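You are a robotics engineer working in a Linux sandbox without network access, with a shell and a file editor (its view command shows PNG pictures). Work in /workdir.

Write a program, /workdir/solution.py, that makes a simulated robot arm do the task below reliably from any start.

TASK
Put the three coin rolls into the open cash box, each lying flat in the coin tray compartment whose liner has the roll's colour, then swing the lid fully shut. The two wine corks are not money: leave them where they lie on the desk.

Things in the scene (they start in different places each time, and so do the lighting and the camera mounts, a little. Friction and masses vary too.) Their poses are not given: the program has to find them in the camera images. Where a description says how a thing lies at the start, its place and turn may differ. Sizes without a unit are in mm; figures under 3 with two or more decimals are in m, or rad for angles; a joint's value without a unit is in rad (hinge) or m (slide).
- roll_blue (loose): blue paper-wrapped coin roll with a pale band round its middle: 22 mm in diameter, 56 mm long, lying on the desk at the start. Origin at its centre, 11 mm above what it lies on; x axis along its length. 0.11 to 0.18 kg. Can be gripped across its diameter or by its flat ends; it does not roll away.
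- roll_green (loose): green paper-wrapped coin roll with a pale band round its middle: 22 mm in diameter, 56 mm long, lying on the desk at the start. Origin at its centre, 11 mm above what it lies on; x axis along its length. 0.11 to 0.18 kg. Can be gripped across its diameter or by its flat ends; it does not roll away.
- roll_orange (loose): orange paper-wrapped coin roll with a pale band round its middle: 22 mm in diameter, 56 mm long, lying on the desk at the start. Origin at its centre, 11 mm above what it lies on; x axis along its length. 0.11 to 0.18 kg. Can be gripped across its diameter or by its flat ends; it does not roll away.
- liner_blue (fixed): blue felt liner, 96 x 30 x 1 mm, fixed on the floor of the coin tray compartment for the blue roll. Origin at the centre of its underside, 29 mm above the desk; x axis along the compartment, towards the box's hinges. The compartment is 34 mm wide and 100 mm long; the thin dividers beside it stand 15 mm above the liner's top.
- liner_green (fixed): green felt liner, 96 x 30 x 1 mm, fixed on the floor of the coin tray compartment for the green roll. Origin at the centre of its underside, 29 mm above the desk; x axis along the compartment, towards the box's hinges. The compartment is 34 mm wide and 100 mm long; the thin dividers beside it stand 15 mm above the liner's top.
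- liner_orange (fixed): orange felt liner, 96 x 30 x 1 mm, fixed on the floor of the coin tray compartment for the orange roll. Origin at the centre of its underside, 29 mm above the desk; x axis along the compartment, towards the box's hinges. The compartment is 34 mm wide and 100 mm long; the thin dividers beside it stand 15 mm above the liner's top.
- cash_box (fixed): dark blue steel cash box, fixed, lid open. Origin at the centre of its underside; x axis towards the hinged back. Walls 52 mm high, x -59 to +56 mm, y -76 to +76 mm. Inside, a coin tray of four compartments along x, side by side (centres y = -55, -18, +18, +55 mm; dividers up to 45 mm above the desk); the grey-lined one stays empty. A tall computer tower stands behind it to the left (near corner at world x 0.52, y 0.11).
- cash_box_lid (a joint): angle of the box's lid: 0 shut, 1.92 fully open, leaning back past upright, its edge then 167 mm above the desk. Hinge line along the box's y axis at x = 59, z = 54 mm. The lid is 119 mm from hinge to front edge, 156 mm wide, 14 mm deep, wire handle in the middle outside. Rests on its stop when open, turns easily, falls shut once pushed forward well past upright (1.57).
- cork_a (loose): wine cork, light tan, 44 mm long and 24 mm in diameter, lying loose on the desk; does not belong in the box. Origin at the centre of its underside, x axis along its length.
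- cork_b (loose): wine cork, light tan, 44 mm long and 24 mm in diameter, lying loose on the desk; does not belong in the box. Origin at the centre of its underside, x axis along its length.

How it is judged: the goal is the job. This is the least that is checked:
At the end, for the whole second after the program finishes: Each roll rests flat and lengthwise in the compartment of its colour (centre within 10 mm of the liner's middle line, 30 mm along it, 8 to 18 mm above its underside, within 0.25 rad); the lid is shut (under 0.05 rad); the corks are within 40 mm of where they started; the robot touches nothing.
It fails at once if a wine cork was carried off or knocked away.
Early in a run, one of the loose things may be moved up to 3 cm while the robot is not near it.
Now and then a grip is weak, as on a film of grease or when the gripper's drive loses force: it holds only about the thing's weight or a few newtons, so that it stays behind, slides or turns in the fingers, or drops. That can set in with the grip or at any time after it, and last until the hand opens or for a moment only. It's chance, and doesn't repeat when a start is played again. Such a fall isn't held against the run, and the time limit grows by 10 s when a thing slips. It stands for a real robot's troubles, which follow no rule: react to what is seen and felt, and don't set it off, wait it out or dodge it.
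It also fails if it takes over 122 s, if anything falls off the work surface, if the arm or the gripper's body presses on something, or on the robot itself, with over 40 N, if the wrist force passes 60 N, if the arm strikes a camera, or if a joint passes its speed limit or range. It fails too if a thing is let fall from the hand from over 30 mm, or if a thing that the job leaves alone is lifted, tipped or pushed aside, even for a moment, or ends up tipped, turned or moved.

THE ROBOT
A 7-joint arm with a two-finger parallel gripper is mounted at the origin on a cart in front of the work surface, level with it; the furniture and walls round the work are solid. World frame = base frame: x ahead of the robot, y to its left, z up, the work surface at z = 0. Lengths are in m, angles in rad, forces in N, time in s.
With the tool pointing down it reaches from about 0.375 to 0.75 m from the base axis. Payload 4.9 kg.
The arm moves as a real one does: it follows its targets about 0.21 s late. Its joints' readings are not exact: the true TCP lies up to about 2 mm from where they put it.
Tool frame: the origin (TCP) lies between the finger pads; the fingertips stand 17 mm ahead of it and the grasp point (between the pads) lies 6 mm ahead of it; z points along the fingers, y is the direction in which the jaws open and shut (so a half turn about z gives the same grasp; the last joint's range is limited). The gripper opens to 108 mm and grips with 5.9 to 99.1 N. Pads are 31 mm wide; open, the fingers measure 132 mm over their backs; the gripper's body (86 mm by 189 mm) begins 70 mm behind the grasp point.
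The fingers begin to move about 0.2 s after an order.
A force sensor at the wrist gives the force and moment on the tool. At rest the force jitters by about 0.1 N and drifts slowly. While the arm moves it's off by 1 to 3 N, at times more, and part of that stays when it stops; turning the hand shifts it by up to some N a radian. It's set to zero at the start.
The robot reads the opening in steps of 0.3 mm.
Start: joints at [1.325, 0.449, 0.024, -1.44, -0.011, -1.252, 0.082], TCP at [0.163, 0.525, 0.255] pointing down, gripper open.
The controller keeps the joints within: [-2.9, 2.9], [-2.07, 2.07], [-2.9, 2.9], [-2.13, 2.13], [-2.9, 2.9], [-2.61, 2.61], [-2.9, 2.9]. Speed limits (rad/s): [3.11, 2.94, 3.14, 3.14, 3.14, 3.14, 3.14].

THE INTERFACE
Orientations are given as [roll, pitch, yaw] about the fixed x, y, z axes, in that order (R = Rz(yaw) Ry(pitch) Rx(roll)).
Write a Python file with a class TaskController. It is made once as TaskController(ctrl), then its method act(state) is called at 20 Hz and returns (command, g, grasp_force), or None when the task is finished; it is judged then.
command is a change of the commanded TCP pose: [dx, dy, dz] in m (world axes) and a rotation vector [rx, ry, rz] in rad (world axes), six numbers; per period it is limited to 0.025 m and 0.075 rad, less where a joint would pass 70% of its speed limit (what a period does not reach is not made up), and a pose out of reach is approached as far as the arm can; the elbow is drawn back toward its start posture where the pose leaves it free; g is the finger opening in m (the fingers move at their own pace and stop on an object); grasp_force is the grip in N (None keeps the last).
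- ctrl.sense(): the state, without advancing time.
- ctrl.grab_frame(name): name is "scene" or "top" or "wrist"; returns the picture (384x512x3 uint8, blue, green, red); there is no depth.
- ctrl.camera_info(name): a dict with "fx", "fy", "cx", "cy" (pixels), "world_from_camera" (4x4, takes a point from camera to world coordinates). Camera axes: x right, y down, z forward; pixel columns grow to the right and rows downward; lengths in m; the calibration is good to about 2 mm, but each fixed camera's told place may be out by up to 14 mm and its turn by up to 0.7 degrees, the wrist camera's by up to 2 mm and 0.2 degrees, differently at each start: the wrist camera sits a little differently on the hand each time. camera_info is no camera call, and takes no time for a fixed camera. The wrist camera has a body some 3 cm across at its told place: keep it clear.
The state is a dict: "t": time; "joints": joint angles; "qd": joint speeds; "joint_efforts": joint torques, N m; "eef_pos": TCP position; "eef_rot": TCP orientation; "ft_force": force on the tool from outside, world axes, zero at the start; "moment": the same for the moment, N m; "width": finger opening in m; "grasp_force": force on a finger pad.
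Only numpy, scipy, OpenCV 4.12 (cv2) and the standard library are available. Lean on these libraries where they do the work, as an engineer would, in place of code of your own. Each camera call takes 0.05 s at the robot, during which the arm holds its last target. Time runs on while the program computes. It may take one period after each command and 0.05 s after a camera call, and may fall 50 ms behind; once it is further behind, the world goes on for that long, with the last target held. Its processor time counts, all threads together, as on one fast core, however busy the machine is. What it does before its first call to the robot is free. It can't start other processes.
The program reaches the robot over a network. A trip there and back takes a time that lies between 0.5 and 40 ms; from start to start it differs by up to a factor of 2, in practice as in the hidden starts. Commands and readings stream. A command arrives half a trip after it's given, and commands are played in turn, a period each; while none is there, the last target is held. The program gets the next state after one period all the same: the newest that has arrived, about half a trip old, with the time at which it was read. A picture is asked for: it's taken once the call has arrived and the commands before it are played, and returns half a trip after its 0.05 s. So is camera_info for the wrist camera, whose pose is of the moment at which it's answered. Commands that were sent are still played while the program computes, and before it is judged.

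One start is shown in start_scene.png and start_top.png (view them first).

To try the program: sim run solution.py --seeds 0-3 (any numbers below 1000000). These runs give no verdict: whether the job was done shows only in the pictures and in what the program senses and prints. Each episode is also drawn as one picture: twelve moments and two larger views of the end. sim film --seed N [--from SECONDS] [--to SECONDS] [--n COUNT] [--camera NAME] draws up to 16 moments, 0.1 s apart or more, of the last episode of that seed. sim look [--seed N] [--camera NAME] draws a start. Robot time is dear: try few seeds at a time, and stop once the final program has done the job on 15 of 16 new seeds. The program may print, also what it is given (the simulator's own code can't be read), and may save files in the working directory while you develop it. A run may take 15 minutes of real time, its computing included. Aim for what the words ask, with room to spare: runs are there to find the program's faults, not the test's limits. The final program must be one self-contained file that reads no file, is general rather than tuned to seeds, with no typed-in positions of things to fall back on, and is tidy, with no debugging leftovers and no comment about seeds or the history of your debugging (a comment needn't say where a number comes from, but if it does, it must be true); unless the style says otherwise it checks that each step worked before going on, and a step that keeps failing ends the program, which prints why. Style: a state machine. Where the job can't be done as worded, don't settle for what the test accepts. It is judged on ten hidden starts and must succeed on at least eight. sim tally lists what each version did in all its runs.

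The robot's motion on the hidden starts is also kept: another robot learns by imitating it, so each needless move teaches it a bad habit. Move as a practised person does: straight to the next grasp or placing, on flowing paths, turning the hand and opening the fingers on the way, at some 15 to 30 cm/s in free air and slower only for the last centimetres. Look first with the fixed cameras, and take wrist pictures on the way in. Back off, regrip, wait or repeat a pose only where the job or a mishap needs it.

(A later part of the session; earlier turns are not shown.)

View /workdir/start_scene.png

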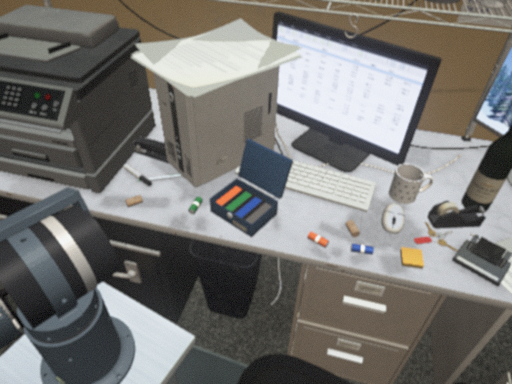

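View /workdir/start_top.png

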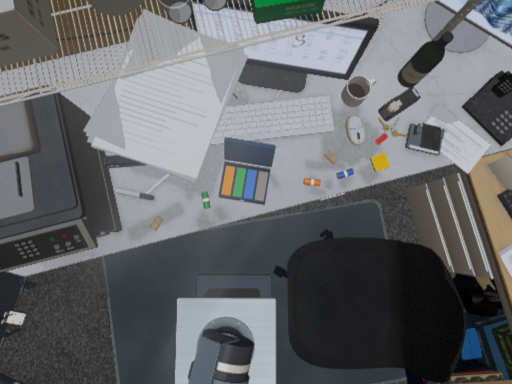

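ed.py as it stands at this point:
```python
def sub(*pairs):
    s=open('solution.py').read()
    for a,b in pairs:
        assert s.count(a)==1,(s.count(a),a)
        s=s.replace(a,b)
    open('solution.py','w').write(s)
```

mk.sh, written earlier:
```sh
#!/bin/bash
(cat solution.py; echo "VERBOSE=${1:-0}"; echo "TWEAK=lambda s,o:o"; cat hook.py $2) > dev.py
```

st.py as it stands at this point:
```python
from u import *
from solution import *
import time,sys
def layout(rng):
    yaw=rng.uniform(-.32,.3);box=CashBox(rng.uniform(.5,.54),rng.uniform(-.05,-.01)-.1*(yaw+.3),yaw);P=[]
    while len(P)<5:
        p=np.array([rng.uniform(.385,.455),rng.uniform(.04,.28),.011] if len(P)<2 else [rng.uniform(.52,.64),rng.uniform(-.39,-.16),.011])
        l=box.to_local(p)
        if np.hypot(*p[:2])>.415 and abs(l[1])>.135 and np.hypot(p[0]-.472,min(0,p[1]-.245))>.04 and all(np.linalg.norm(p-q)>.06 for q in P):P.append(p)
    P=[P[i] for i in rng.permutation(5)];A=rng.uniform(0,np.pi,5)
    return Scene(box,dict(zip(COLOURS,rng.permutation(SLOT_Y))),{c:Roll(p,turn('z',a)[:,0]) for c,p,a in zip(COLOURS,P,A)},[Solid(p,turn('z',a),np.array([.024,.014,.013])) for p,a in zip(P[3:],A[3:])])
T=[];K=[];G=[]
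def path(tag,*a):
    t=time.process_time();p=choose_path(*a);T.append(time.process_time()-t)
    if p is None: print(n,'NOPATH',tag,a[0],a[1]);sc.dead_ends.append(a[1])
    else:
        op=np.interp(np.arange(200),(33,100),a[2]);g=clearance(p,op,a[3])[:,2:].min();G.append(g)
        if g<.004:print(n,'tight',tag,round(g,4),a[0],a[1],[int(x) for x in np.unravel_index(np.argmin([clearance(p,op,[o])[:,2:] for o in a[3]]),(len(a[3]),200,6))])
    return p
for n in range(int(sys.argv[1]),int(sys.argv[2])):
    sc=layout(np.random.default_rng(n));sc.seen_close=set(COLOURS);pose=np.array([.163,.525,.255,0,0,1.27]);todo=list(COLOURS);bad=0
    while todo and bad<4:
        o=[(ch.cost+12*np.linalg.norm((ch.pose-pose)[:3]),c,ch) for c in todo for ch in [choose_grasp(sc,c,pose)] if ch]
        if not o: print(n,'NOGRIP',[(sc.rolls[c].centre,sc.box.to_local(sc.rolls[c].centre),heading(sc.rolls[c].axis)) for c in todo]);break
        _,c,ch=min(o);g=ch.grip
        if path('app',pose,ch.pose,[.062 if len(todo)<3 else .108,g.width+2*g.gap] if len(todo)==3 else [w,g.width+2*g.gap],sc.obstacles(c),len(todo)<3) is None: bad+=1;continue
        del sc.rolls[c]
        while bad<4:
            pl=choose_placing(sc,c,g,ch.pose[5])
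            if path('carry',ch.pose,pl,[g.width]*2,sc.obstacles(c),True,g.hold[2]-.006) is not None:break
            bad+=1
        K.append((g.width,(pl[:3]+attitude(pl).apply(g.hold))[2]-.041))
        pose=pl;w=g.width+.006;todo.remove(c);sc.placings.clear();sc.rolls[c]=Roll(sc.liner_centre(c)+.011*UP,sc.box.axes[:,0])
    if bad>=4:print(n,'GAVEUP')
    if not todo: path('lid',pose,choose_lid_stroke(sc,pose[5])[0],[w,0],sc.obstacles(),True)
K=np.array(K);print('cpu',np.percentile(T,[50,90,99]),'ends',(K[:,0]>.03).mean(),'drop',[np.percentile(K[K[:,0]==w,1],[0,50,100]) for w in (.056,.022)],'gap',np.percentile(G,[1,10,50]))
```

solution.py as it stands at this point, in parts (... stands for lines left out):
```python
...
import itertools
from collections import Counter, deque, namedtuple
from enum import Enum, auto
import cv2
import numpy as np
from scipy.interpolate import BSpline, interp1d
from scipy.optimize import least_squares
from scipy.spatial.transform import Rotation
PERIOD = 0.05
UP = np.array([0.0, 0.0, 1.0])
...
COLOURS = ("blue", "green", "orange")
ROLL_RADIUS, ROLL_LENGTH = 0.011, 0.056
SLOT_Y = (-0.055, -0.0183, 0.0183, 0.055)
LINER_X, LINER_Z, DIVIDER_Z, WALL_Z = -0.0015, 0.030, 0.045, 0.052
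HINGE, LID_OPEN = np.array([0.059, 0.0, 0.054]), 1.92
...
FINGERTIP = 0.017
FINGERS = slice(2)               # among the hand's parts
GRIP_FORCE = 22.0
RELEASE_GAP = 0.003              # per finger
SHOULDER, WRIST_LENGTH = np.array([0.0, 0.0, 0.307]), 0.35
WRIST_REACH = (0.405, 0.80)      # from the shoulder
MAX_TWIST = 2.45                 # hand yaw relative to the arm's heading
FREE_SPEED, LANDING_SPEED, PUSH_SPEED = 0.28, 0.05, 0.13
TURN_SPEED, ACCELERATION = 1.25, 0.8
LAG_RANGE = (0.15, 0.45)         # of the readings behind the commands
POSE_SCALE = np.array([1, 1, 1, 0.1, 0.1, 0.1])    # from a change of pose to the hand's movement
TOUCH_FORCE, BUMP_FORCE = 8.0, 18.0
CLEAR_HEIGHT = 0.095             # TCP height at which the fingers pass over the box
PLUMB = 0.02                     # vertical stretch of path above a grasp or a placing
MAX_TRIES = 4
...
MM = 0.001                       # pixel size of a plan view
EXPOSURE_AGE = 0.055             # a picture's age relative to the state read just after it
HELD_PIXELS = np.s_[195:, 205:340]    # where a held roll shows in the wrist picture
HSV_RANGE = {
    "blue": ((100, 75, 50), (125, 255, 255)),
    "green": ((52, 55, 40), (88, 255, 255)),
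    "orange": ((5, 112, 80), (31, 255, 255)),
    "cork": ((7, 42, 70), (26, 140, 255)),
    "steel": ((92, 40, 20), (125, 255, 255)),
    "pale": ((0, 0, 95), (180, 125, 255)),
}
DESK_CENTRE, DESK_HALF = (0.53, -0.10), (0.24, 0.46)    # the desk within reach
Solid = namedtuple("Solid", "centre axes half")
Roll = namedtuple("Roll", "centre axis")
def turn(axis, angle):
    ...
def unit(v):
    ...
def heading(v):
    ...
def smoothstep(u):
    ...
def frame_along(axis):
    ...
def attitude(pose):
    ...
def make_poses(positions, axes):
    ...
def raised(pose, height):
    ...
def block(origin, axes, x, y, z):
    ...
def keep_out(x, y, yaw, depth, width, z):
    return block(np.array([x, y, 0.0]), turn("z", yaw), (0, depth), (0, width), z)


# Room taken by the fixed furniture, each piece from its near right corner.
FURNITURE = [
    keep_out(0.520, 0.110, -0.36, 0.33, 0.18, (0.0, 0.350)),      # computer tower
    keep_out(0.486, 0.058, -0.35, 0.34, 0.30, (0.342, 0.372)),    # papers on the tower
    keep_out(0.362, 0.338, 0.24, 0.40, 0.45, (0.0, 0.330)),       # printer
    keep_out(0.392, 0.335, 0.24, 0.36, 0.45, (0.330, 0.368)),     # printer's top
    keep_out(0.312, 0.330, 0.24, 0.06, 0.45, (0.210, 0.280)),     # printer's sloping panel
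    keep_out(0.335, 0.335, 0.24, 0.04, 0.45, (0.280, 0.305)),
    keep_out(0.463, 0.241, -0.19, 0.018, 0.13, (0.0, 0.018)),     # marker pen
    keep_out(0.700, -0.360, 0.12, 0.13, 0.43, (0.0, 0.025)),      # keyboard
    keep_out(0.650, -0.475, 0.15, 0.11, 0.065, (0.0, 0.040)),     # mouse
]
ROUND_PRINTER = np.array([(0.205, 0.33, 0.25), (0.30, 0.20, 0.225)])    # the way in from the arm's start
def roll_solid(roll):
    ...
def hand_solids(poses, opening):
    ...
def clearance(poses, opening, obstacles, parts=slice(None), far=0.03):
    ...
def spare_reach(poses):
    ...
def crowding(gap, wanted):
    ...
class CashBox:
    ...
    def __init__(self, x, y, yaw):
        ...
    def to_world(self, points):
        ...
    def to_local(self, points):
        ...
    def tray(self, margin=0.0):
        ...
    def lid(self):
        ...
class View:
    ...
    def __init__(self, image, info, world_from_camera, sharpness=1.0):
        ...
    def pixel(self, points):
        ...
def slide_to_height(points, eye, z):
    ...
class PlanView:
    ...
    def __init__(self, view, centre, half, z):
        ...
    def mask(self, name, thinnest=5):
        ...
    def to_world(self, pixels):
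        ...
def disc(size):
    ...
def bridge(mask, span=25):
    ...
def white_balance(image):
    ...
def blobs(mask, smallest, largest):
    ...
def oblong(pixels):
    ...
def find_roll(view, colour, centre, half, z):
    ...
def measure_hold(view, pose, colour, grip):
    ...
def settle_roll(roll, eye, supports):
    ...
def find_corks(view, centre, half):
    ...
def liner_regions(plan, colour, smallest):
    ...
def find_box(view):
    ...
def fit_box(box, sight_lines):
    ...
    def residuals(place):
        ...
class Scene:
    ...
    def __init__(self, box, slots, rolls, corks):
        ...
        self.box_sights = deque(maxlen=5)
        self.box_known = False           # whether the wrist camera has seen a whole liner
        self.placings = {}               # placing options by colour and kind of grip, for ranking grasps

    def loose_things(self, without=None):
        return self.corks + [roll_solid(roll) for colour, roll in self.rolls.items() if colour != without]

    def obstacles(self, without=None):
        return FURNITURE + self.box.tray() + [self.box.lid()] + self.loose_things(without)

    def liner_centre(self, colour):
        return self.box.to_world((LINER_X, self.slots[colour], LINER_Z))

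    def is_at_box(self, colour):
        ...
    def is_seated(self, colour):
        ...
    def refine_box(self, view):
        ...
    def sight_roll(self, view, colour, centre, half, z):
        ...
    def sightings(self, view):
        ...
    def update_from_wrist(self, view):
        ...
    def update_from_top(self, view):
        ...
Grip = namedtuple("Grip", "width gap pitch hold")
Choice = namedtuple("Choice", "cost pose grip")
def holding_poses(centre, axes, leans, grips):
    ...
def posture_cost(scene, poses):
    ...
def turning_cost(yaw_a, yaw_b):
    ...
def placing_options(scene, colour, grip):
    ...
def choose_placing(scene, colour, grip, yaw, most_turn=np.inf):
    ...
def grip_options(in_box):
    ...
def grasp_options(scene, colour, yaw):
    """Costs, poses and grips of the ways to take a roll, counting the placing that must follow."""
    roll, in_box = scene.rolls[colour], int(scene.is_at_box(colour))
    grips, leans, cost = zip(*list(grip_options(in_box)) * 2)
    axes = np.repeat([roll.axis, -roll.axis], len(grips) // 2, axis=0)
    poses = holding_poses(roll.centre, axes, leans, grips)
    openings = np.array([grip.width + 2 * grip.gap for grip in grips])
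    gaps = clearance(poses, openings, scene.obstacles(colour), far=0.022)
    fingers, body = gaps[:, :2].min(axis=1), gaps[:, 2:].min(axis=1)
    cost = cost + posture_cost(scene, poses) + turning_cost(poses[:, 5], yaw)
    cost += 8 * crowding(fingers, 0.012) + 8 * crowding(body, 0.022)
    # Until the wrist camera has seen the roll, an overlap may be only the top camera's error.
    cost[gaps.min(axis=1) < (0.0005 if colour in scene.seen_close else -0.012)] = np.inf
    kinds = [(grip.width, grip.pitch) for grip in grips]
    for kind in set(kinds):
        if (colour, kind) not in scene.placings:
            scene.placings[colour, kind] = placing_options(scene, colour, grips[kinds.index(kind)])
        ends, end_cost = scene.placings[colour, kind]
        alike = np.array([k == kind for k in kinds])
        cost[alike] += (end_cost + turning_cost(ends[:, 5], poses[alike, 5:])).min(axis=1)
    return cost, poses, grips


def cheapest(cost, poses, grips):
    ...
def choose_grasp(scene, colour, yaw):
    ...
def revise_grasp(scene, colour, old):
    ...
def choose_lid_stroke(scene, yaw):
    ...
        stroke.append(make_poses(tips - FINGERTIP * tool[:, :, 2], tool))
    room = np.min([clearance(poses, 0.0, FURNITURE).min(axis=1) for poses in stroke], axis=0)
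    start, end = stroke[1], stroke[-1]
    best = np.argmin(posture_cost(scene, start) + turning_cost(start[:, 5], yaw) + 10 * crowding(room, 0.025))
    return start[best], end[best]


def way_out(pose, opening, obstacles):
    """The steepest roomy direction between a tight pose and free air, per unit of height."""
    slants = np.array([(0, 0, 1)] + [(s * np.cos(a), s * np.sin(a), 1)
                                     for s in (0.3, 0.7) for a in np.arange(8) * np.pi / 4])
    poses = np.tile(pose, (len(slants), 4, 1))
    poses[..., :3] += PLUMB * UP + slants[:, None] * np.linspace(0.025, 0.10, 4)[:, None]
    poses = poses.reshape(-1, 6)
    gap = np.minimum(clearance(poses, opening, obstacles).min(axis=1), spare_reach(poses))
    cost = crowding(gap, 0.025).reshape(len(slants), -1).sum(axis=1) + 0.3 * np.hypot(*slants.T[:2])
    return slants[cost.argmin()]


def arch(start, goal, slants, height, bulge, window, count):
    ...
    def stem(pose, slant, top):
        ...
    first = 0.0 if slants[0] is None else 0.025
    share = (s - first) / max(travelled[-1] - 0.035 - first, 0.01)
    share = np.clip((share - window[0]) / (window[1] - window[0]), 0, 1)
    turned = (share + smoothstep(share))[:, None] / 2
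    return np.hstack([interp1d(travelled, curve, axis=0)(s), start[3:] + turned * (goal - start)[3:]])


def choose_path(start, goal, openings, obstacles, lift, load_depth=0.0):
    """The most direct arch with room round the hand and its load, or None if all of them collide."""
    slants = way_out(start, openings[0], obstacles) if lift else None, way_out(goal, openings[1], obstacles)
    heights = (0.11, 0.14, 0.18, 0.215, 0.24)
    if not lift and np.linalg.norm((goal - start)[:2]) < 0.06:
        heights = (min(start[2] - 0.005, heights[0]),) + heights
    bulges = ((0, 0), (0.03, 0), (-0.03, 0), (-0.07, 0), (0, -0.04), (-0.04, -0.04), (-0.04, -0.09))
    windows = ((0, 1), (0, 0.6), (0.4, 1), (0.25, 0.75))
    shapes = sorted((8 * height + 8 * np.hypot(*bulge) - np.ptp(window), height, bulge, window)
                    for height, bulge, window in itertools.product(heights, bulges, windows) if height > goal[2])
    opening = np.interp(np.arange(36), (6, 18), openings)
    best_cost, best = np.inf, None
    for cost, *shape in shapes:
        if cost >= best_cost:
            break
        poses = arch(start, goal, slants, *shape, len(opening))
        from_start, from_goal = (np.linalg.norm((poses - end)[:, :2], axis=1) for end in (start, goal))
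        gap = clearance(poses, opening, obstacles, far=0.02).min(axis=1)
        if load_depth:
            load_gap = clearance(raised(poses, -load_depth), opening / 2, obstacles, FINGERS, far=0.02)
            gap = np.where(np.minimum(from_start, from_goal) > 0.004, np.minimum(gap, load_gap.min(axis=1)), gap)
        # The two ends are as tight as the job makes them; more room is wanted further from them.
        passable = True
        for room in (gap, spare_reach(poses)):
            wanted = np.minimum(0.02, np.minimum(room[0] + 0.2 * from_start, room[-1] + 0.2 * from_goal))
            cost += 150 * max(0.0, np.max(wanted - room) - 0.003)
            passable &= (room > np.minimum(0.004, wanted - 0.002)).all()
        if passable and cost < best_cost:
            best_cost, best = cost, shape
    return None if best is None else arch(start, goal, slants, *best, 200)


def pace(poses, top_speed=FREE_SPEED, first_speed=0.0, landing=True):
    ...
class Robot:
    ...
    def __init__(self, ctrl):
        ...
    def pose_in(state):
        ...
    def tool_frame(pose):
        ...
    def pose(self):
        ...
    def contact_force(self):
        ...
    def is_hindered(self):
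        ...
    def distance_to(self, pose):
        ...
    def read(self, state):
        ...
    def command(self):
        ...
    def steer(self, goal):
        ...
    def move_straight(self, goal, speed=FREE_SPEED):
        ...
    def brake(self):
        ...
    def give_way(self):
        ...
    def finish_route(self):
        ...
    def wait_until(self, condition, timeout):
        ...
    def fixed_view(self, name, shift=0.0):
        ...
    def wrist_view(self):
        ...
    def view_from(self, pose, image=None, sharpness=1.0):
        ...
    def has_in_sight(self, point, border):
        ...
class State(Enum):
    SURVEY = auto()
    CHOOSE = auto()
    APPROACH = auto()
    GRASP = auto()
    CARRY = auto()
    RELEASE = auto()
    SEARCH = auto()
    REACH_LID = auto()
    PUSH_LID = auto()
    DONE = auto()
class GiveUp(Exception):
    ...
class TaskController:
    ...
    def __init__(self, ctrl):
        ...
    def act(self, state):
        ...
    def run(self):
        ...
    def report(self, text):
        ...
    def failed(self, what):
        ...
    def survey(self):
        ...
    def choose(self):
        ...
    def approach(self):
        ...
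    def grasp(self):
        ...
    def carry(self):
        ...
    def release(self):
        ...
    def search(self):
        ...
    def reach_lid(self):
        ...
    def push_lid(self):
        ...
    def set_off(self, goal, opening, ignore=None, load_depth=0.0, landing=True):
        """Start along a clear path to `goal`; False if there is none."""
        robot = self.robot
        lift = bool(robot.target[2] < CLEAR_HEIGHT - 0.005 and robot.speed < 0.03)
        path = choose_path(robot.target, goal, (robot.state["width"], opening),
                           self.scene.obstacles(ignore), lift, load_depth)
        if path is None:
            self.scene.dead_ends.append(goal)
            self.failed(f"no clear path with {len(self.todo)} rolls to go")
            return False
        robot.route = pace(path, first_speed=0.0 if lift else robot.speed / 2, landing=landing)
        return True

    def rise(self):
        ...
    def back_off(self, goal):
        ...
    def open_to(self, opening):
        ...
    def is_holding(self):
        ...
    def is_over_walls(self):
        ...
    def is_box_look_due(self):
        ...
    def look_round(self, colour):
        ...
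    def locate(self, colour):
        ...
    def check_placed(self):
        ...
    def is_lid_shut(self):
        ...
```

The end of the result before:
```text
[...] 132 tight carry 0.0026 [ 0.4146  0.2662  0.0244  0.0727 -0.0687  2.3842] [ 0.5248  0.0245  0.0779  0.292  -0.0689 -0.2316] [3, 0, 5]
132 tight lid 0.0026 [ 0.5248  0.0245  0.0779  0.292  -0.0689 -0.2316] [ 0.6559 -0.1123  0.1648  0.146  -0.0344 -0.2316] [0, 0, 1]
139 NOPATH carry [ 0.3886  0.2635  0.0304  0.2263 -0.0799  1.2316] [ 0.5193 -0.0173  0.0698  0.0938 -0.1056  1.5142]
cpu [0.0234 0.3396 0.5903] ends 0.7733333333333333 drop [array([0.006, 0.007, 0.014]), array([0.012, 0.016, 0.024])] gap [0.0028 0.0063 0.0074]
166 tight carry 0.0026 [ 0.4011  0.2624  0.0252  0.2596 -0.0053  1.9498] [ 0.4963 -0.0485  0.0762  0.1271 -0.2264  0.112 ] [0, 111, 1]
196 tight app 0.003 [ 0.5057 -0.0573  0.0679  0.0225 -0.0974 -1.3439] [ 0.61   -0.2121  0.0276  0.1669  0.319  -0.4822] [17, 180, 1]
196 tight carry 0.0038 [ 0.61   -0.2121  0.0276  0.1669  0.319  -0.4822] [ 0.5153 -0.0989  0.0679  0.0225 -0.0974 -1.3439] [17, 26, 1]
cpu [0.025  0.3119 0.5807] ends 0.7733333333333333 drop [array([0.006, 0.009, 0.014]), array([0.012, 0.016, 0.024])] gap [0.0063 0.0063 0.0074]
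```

```bash
cd /workdir; python3 - <<'E'
from ed import sub
s=open('solution.py').read()
i=s.index('    best_cost, best = np.inf, None\n');j=s.index('def pace(')
s=s[:i]+'''
    def rooms(poses, from_ends):
        """Each kind of room along a path, with the cost of lacking it."""
        yield spare_reach(poses), 50
        yield clearance(poses, opening, FURNITURE, far=0.02).min(axis=1), 130
        yield clearance(poses, opening, things, far=0.02).min(axis=1), 130
        if load_depth:
            load = clearance(raised(poses, -load_depth), opening / 2, things, FINGERS, far=0.02)
            yield np.where(from_ends.min(axis=0) > 0.012, load.min(axis=1), 0.02), 60

    best_cost, best = np.inf, None
    for cost, *shape in shapes:
        if cost >= best_cost - 0.2:      # not worth searching on
            break
        poses = arch(start, goal, slants, *shape, len(opening))
        from_ends = np.linalg.norm(poses[:, :2] - poses[[0, -1], None, :2], axis=-1)
        for room, weight in rooms(poses, from_ends):
            # The two ends are as tight as the job makes them; more room is wanted further from them.
            wanted = np.minimum(0.02, (room[[0, -1], None] + 0.2 * from_ends).min(axis=0))
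            passable = (room > np.minimum(0.005, wanted - 0.002)).all()
            cost += weight * max(0.0, np.max(wanted - room) - 0.004) if passable else np.inf
            if cost >= best_cost:
                break
        else:
            best_cost, best = cost, shape
    return None if best is None else arch(start, goal, slants, *best, 200)


'''+s[j:]
open('solution.py','w').write(s)
sub(("openings, obstacles, lift,","openings, things, lift,"),("way_out(start, openings[0], obstacles) if lift else None, way_out(goal, openings[1], obstacles)","way_out(start, openings[0], things) if lift else None, way_out(goal, openings[1], things)"),
("def way_out(pose, opening, obstacles)","def way_out(pose, opening, things)"),("np.minimum(clearance(poses, opening, obstacles)","np.minimum(clearance(poses, opening, FURNITURE + things)"),
("    def obstacles(self, without=None):\n        return FURNITURE + ","    def things(self, without=None):\n        return "),
("scene.obstacles(colour)","FURNITURE + scene.things(colour)"),("scene.obstacles(ignore)","scene.things(ignore)"),
("keep_out(0.700, -0.360, 0.12, 0.13, 0.43, (0.0, 0.025))","keep_out(0.703, -0.360, 0.13, 0.13, 0.43, (0.0, 0.020))"),
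("keep_out(0.362, 0.338,","keep_out(0.365, 0.342,"))
E
sed -i 's/sc.obstacles/sc.things/g; s/op,a\[3\])/op,FURNITURE+a[3])/; s/for o in a\[3\]/for o in FURNITURE+a[3]/; s/len(a\[3\])/len(FURNITURE+a[3])/' st.py
export OMP_NUM_THREADS=1; for i in 0 1 2 3; do python3 st.py $((i*50)) $((i*50+50)) > d/st$i.txt 2>&1 & done; wait; cat d/st?.txt | cut -c1-200; ./mk.sh 0; sim run dev.py --seeds 1,2,7,8,10,13
```

```text
15 NOPATH carry [ 0.4439  0.1369  0.0304 -0.1705 -0.1689  2.3516] [ 0.5314 -0.1301  0.0679  0.0109 -0.0994  1.6803]
15 NOPATH carry [ 0.4439  0.1369  0.0304 -0.1705 -0.1689  2.3516] [ 0.5319 -0.1341  0.0735  0.2099 -0.0762  1.6903]
15 NOPATH carry [ 0.4439  0.1369  0.0304 -0.1705 -0.1689  2.3516] [ 0.5314 -0.1301  0.0679  0.0109 -0.0994 -1.4613]
15 NOPATH carry [ 0.4439  0.1369  0.0304 -0.1705 -0.1689  2.3516] [ 0.5319 -0.1341  0.0735  0.2099 -0.0762 -1.4513]
15 GAVEUP
16 tight app 0.003 [ 0.5087 -0.0291  0.0698  0.1033 -0.0965 -1.5343] [ 0.3852  0.2497  0.0244  0.0191 -0.0982 -1.3789] [1, 65, 1]
19 tight carry 0.0032 [ 0.4306  0.228   0.0304 -0.0287 -0.2383 -0.1198] [ 0.5269 -0.1151  0.0679 -0.0059 -0.0998 -1.6302] [0, 77, 1]
cpu [0.0172 0.0681 0.237 ] ends 0.7364864864864865 drop [array([0.006, 0.009, 0.013]), array([0.011, 0.016, 0.024])] gap [0.0055 0.0063 0.0074]
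91 NOPATH app [ 0.5262 -0.0479  0.0676  0.1787 -0.1656 -1.7012] [ 0.6272 -0.1882  0.0297  0.0902  0.3485 -0.2531]
cpu [0.0159 0.0501 0.1397] ends 0.7333333333333333 drop [array([0.006, 0.009, 0.014]), array([0.009, 0.016, 0.024])] gap [0.0054 0.0063 0.0074]
112 tight app 0.0037 [ 0.5136 -0.0744  0.0678  0.0727 -0.1212  1.328 ] [ 0.4157  0.2287  0.029   0.2218 -0.0916  1.1793] [1, 87, 1]
120 tight app 0.0029 [0.163 0.525 0.255 0.    0.    1.27 ] [0.4141 0.2714 0.0304 0.1859 0.1518 2.2557] [3, 199, 5]
120 tight carry 0.0029 [0.4141 0.2714 0.0304 0.1859 0.1518 2.2557] [ 0.5063 -0.1437  0.0679  0.0208 -0.0978  1.7801] [3, 0, 5]
132 tight app -0.0008 [ 0.5312 -0.0094  0.0664  0.0973 -0.023  -0.2316] [ 0.4021  0.2734  0.0304  0.1744 -0.1649  0.8134] [4, 196, 1]
132 NOPATH carry [ 0.4021  0.2734  0.0304  0.1744 -0.1649  0.8134] [ 0.5358  0.022   0.0724  0.1636 -0.1805  1.3533]
132 NOPATH carry [ 0.4021  0.2734  0.0304  0.1744 -0.1649  0.8134] [ 0.5358  0.022   0.0724  0.1636 -0.1805 -1.7883]
132 NOPATH carry [ 0.4021  0.2734  0.0304  0.1744 -0.1649  0.8134] [ 0.5358  0.022   0.0724  0.1636 -0.1805  1.3533]
132 NOPATH carry [ 0.4021  0.2734  0.0304  0.1744 -0.1649  0.8134] [ 0.5358  0.022   0.0724  0.1636 -0.1805 -1.7883]
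132 GAVEUP
139 NOPATH carry [ 0.3886  0.2635  0.0304  0.2263 -0.0799  1.2316] [ 0.5193 -0.0173  0.0698  0.0938 -0.1056  1.5142]
cpu [0.0173 0.0663 0.2207] ends 0.7733333333333333 drop [array([0.006, 0.007, 0.014]), array([0.012, 0.016, 0.02 ])] gap [0.0042 0.0063 0.0074]
196 tight app 0.0036 [ 0.5057 -0.0573  0.0679  0.0225 -0.0974 -1.3439] [ 0.61   -0.2121  0.0276  0.1669  0.319  -0.4822] [17, 185, 1]
cpu [0.0172 0.0536 0.1928] ends 0.7733333333333333 drop [array([0.006, 0.009, 0.014]), array([0.012, 0.016, 0.024])] gap [0.0053 0.0063 0.0074]
seed 1: ran (25.02 s, 0.12 s of it while the program computed)
  peaks (forces smoothed over 0.04 s; joint_speed as a share of its limit): {'wrist_N': 6.39, 'joint_speed': 0.35}
  printed:
    id 53301
      3.3 [grasp] orange c5.6 [ 0.4367  0.125   0.0249 -0.0841 -0.1315  0.1288] (0.022, 0.008, 0.12) (0.0, 0, 0.0141)
      4.1 s  the orange roll slipped
      4.7 [search] 
      6.0 [grasp] orange c5.2 [ 0.4354  0.1247  0.0249 -0.0841 -0.1315  0.1287] (0.022, 0.008, 0.12) (0.0, 0, 0.0141)
      8.8 [release] [-0.0077  0.019   0.0683] [ 0.0317 -0.1156  0.2625] w0.0226 F0.6
      9.5 s  the orange roll lies in its compartment
     11.8 [grasp] blue c1.2 [ 0.5511 -0.4159  0.031   0.     -0.     -1.4731] (0.056, 0.008, 0.0) (0.0, 0, 0.02)
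     14.8 [release] [-0.0072  0.0505  0.0715] [ 0.0262 -0.0956 -1.3067] w0.0558 F1.1
     15.5 s  the blue roll lies in its compartment
     16.9 [grasp] green c5.4 [ 0.4689  0.0166  0.0297  0.3083 -0.1859 -2.1134] (0.056, 0.008, 0.0) (0.0, 0, 0.02)
     19.4 [release] [-0.0071 -0.0176  0.0706] [ 0.0269 -0.0953 -1.2986] w0.0558 F0.3
     20.2 s  the green roll lies in its compartment
     23.7 s  done: the rolls are in their compartments and the lid is shut
    max stray 0.0047 force 6.6 q4 -2.01 q7 1.44
seed 2: ran (27.8 s, 0.14 s of it while the program computed)
  peaks (forces smoothed over 0.04 s; joint_speed as a share of its limit): {'wrist_N': 14.59, 'joint_speed': 0.43}
  printed:
    id 73042
      3.3 [grasp] green c5.5 [ 0.4249  0.1295  0.0309 -0.0163 -0.1189 -0.1367] (0.056, 0.008, 0.0) (0.0, 0, 0.02)
      4.1 s  the green roll slipped
      4.9 [search] 
      6.2 [grasp] green c5.2 [ 0.4194  0.1301  0.031   0.     -0.     -0.1492] (0.056, 0.008, 0.0) (0.006, 0, 0.02)
      9.3 [release] [-0.0079 -0.0173  0.0701] [ 0.1605 -0.1829 -1.8075] w0.0558 F0.1
     10.0 s  the green roll lies in its compartment
     12.2 [grasp] blue c3.0 [ 0.6191 -0.3625  0.031   0.     -0.     -1.9261] (0.056, 0.005, 0.0) (0.0, 0, 0.02)
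     15.2 [release] [-0.0069  0.0106  0.0719] [ 0.0723 -0.1205 -1.8175] w0.0558 F0.4
     15.9 s  the blue roll lies in its compartment
     19.2 [grasp] orange c6.9 [ 0.6082 -0.2132  0.0253  0.2377 -0.0334  1.4312] (0.022, 0.008, 0.24) (0.0, 0, 0.0147)
     22.2 [release] [-0.0078 -0.0527  0.0773] [-0.061  -0.2312 -0.2575] w0.0220 F0.2
     22.9 s  the orange roll lies in its compartment
     26.4 s  done: the rolls are in their compartments and the lid is shut
    max stray 0.0054 force 16.4 q4 -2.02 q7 1.69
seed 7: ran (19.06 s, 0.23 s of it while the program computed)
  peaks (forces smoothed over 0.04 s; joint_speed as a share of its limit): {'wrist_N': 3.94, 'joint_speed': 0.35}
  printed:
    id 55682
      4.6 [grasp] green c2.0 [ 0.5329 -0.2641  0.031   0.     -0.      1.11  ] (0.056, 0.008, 0.0) (0.0, 0, 0.02)
      7.1 [release] [-0.0071 -0.0212  0.0724] [ 0.0819 -0.1146  1.4044] w0.0558 F0.4
      7.9 s  the green roll lies in its compartment
     10.1 [grasp] blue c2.7 [ 0.6123 -0.3377  0.031   0.     -0.     -0.1664] (0.056, 0.008, 0.0) (0.0, 0, 0.02)
     13.2 [release] [-0.0068  0.0491  0.0736] [ 0.0819 -0.1146  1.4061] w0.0558 F1.0
     14.0 s  the blue roll lies in its compartment
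     16.1 s  the orange roll is not where it was seen
     16.1 [search] 
     17.2 s  the orange roll needs another grip than planned
     17.2 s  no room to grip the orange roll
     17.5 [search] 
     17.5 s  no room to grip the orange roll
     17.5 [search] 
     17.5 s  no room to grip the orange roll
     17.5 [search] 
     17.5 s  no room to grip the orange roll
     17.5 s  giving up: no room to grip the orange roll (4 times)
    max stray 0.0062 force 7.0 q4 -2.09 q7 1.71
seed 8: ran (25.04 s, 0.28 s of it while the program computed)
  peaks (forces smoothed over 0.04 s; joint_speed as a share of its limit): {'wrist_N': 24.76, 'joint_speed': 0.44}
  printed:
    id 57607
      3.3 [grasp] green c2.6 [ 0.4123  0.2384  0.0309  0.0913 -0.0778  0.8649] (0.056, 0.008, 0.0) (0.0, 0, 0.02)
      6.1 s  touched down 7 mm early
      6.1 [release] [-0.0072  0.0509  0.0778] [ 0.1181 -0.1213  1.7488] w0.0558 F23.7
      6.7 s  the green roll is not seen seated
      6.7 [search] 
      9.5 [grasp] blue c2.2 [ 0.4515  0.1486  0.0309 -0.0552 -0.1066  2.6636] (0.056, 0.008, 0.0) (0.0, 0, 0.02)
     12.4 s  stopped short of the blue compartment
     14.0 [release] [-0.0071 -0.023   0.0747] [ 0.2166 -0.1083  1.7242] w0.0558 F0.6
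     14.7 s  the blue roll lies in its compartment
     14.8 s  the green roll needs another grip than planned
     16.6 [grasp] orange c5.8 [ 0.6206 -0.2609  0.025   0.1167 -0.0281  1.3345] (0.022, 0.008, 0.12) (0.0, 0, 0.0141)
     19.2 [release] [-0.0066 -0.0528  0.0757] [ 0.0197 -0.1161  0.1596] w0.0220 F0.5
     19.5 s  no room to grip the green roll
     20.0 [search] 
     20.0 s  the orange roll lies in its compartment
     20.0 s  the green roll lies in its compartment
     23.7 s  done: the rolls are in their compartments and the lid is shut
    max stray 0.0047 force 26.8 q4 -2.11 q7 2.27
seed 10: ran (24.25 s, 0.1 s of it while the program computed)
  peaks (forces smoothed over 0.04 s; joint_speed as a share of its limit): {'wrist_N': 8.19, 'joint_speed': 0.37}
  printed:
    id 66563
      5.0 [grasp] orange c1.4 [ 0.6203 -0.2863  0.031   0.     -0.      1.7191] (0.056, 0.008, 0.0) (0.0, 0, 0.02)
      7.6 [release] [-0.0071 -0.0526  0.0705] [-0.0206 -0.0971  1.3549] w0.0558 F0.4
      8.3 s  the orange roll lies in its compartment
     10.4 [grasp] green c2.5 [ 0.5857 -0.4051  0.031   0.     -0.      0.0427] (0.056, 0.008, 0.0) (0.0, 0, 0.02)
     13.6 [release] [-0.0071  0.0486  0.0735] [ 0.0764 -0.1181  1.3585] w0.0558 F0.4
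     14.3 s  the green roll lies in its compartment
     16.2 [grasp] blue c7.3 [ 0.6104 -0.2216  0.0276  0.2328 -0.2746  0.7031] (0.056, 0.008, 0.0) (0.006, 0, 0.02)
     18.7 [release] [-0.0067 -0.0278  0.072 ] [ 0.0767 -0.1177  1.359 ] w0.0555 F1.0
     19.4 s  the blue roll lies in its compartment
     22.9 s  done: the rolls are in their compartments and the lid is shut
    max stray 0.0057 force 9.4 q4 -2.00 q7 2.11
seed 13: ran (23.46 s, 0.08 s of it while the program computed)
  peaks (forces smoothed over 0.04 s; joint_speed as a share of its limit): {'wrist_N': 16.78, 'joint_speed': 0.44}
  printed:
    id 55497
      3.6 [grasp] orange c5.3 [ 0.4242  0.0518  0.0245  0.     -0.      0.445 ] (0.022, 0.008, 0.0) (0.0, 0, 0.0135)
      4.1 s  stopped short of the orange compartment
      6.6 [release] [-0.005  -0.0219  0.0726] [ 0.2972 -0.0434 -0.1462] w0.0220 F0.9
      7.3 s  the orange roll lies in its compartment
      9.1 [grasp] blue c2.3 [ 0.5498 -0.2873  0.031   0.     -0.      0.9279] (0.056, 0.008, 0.0) (0.0, 0, 0.02)
     11.7 [release] [-0.0069  0.0151  0.0737] [ 0.0852 -0.1121  1.4331] w0.0558 F0.4
     12.4 s  the blue roll lies in its compartment
     14.7 [grasp] green c8.9 [0.3549 0.2695 0.0252 0.2556 0.0455 1.3473] (0.022, 0.008, 0.24) (0.0, 0, 0.0147)
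     17.9 [release] [-0.0098 -0.0522  0.0776] [-0.0353 -0.237  -0.1501] w0.0226 F0.7
     18.5 s  the green roll lies in its compartment
     22.1 s  done: the rolls are in their compartments and the lid is shut
    max stray 0.0044 force 19.8 q4 -2.09 q7 1.54
seed 1 drawn, picture: /workdir/pics/film_16_1.png
seed 2 drawn, picture: /workdir/pics/film_16_2.png
seed 7 drawn, picture: /workdir/pics/film_16_7.png
seed 8 drawn, picture: /workdir/pics/film_16_8.png
seed 10 drawn, picture: /workdir/pics/film_16_10.png
seed 13 drawn, picture: /workdir/pics/film_16_13.png
6 run
```

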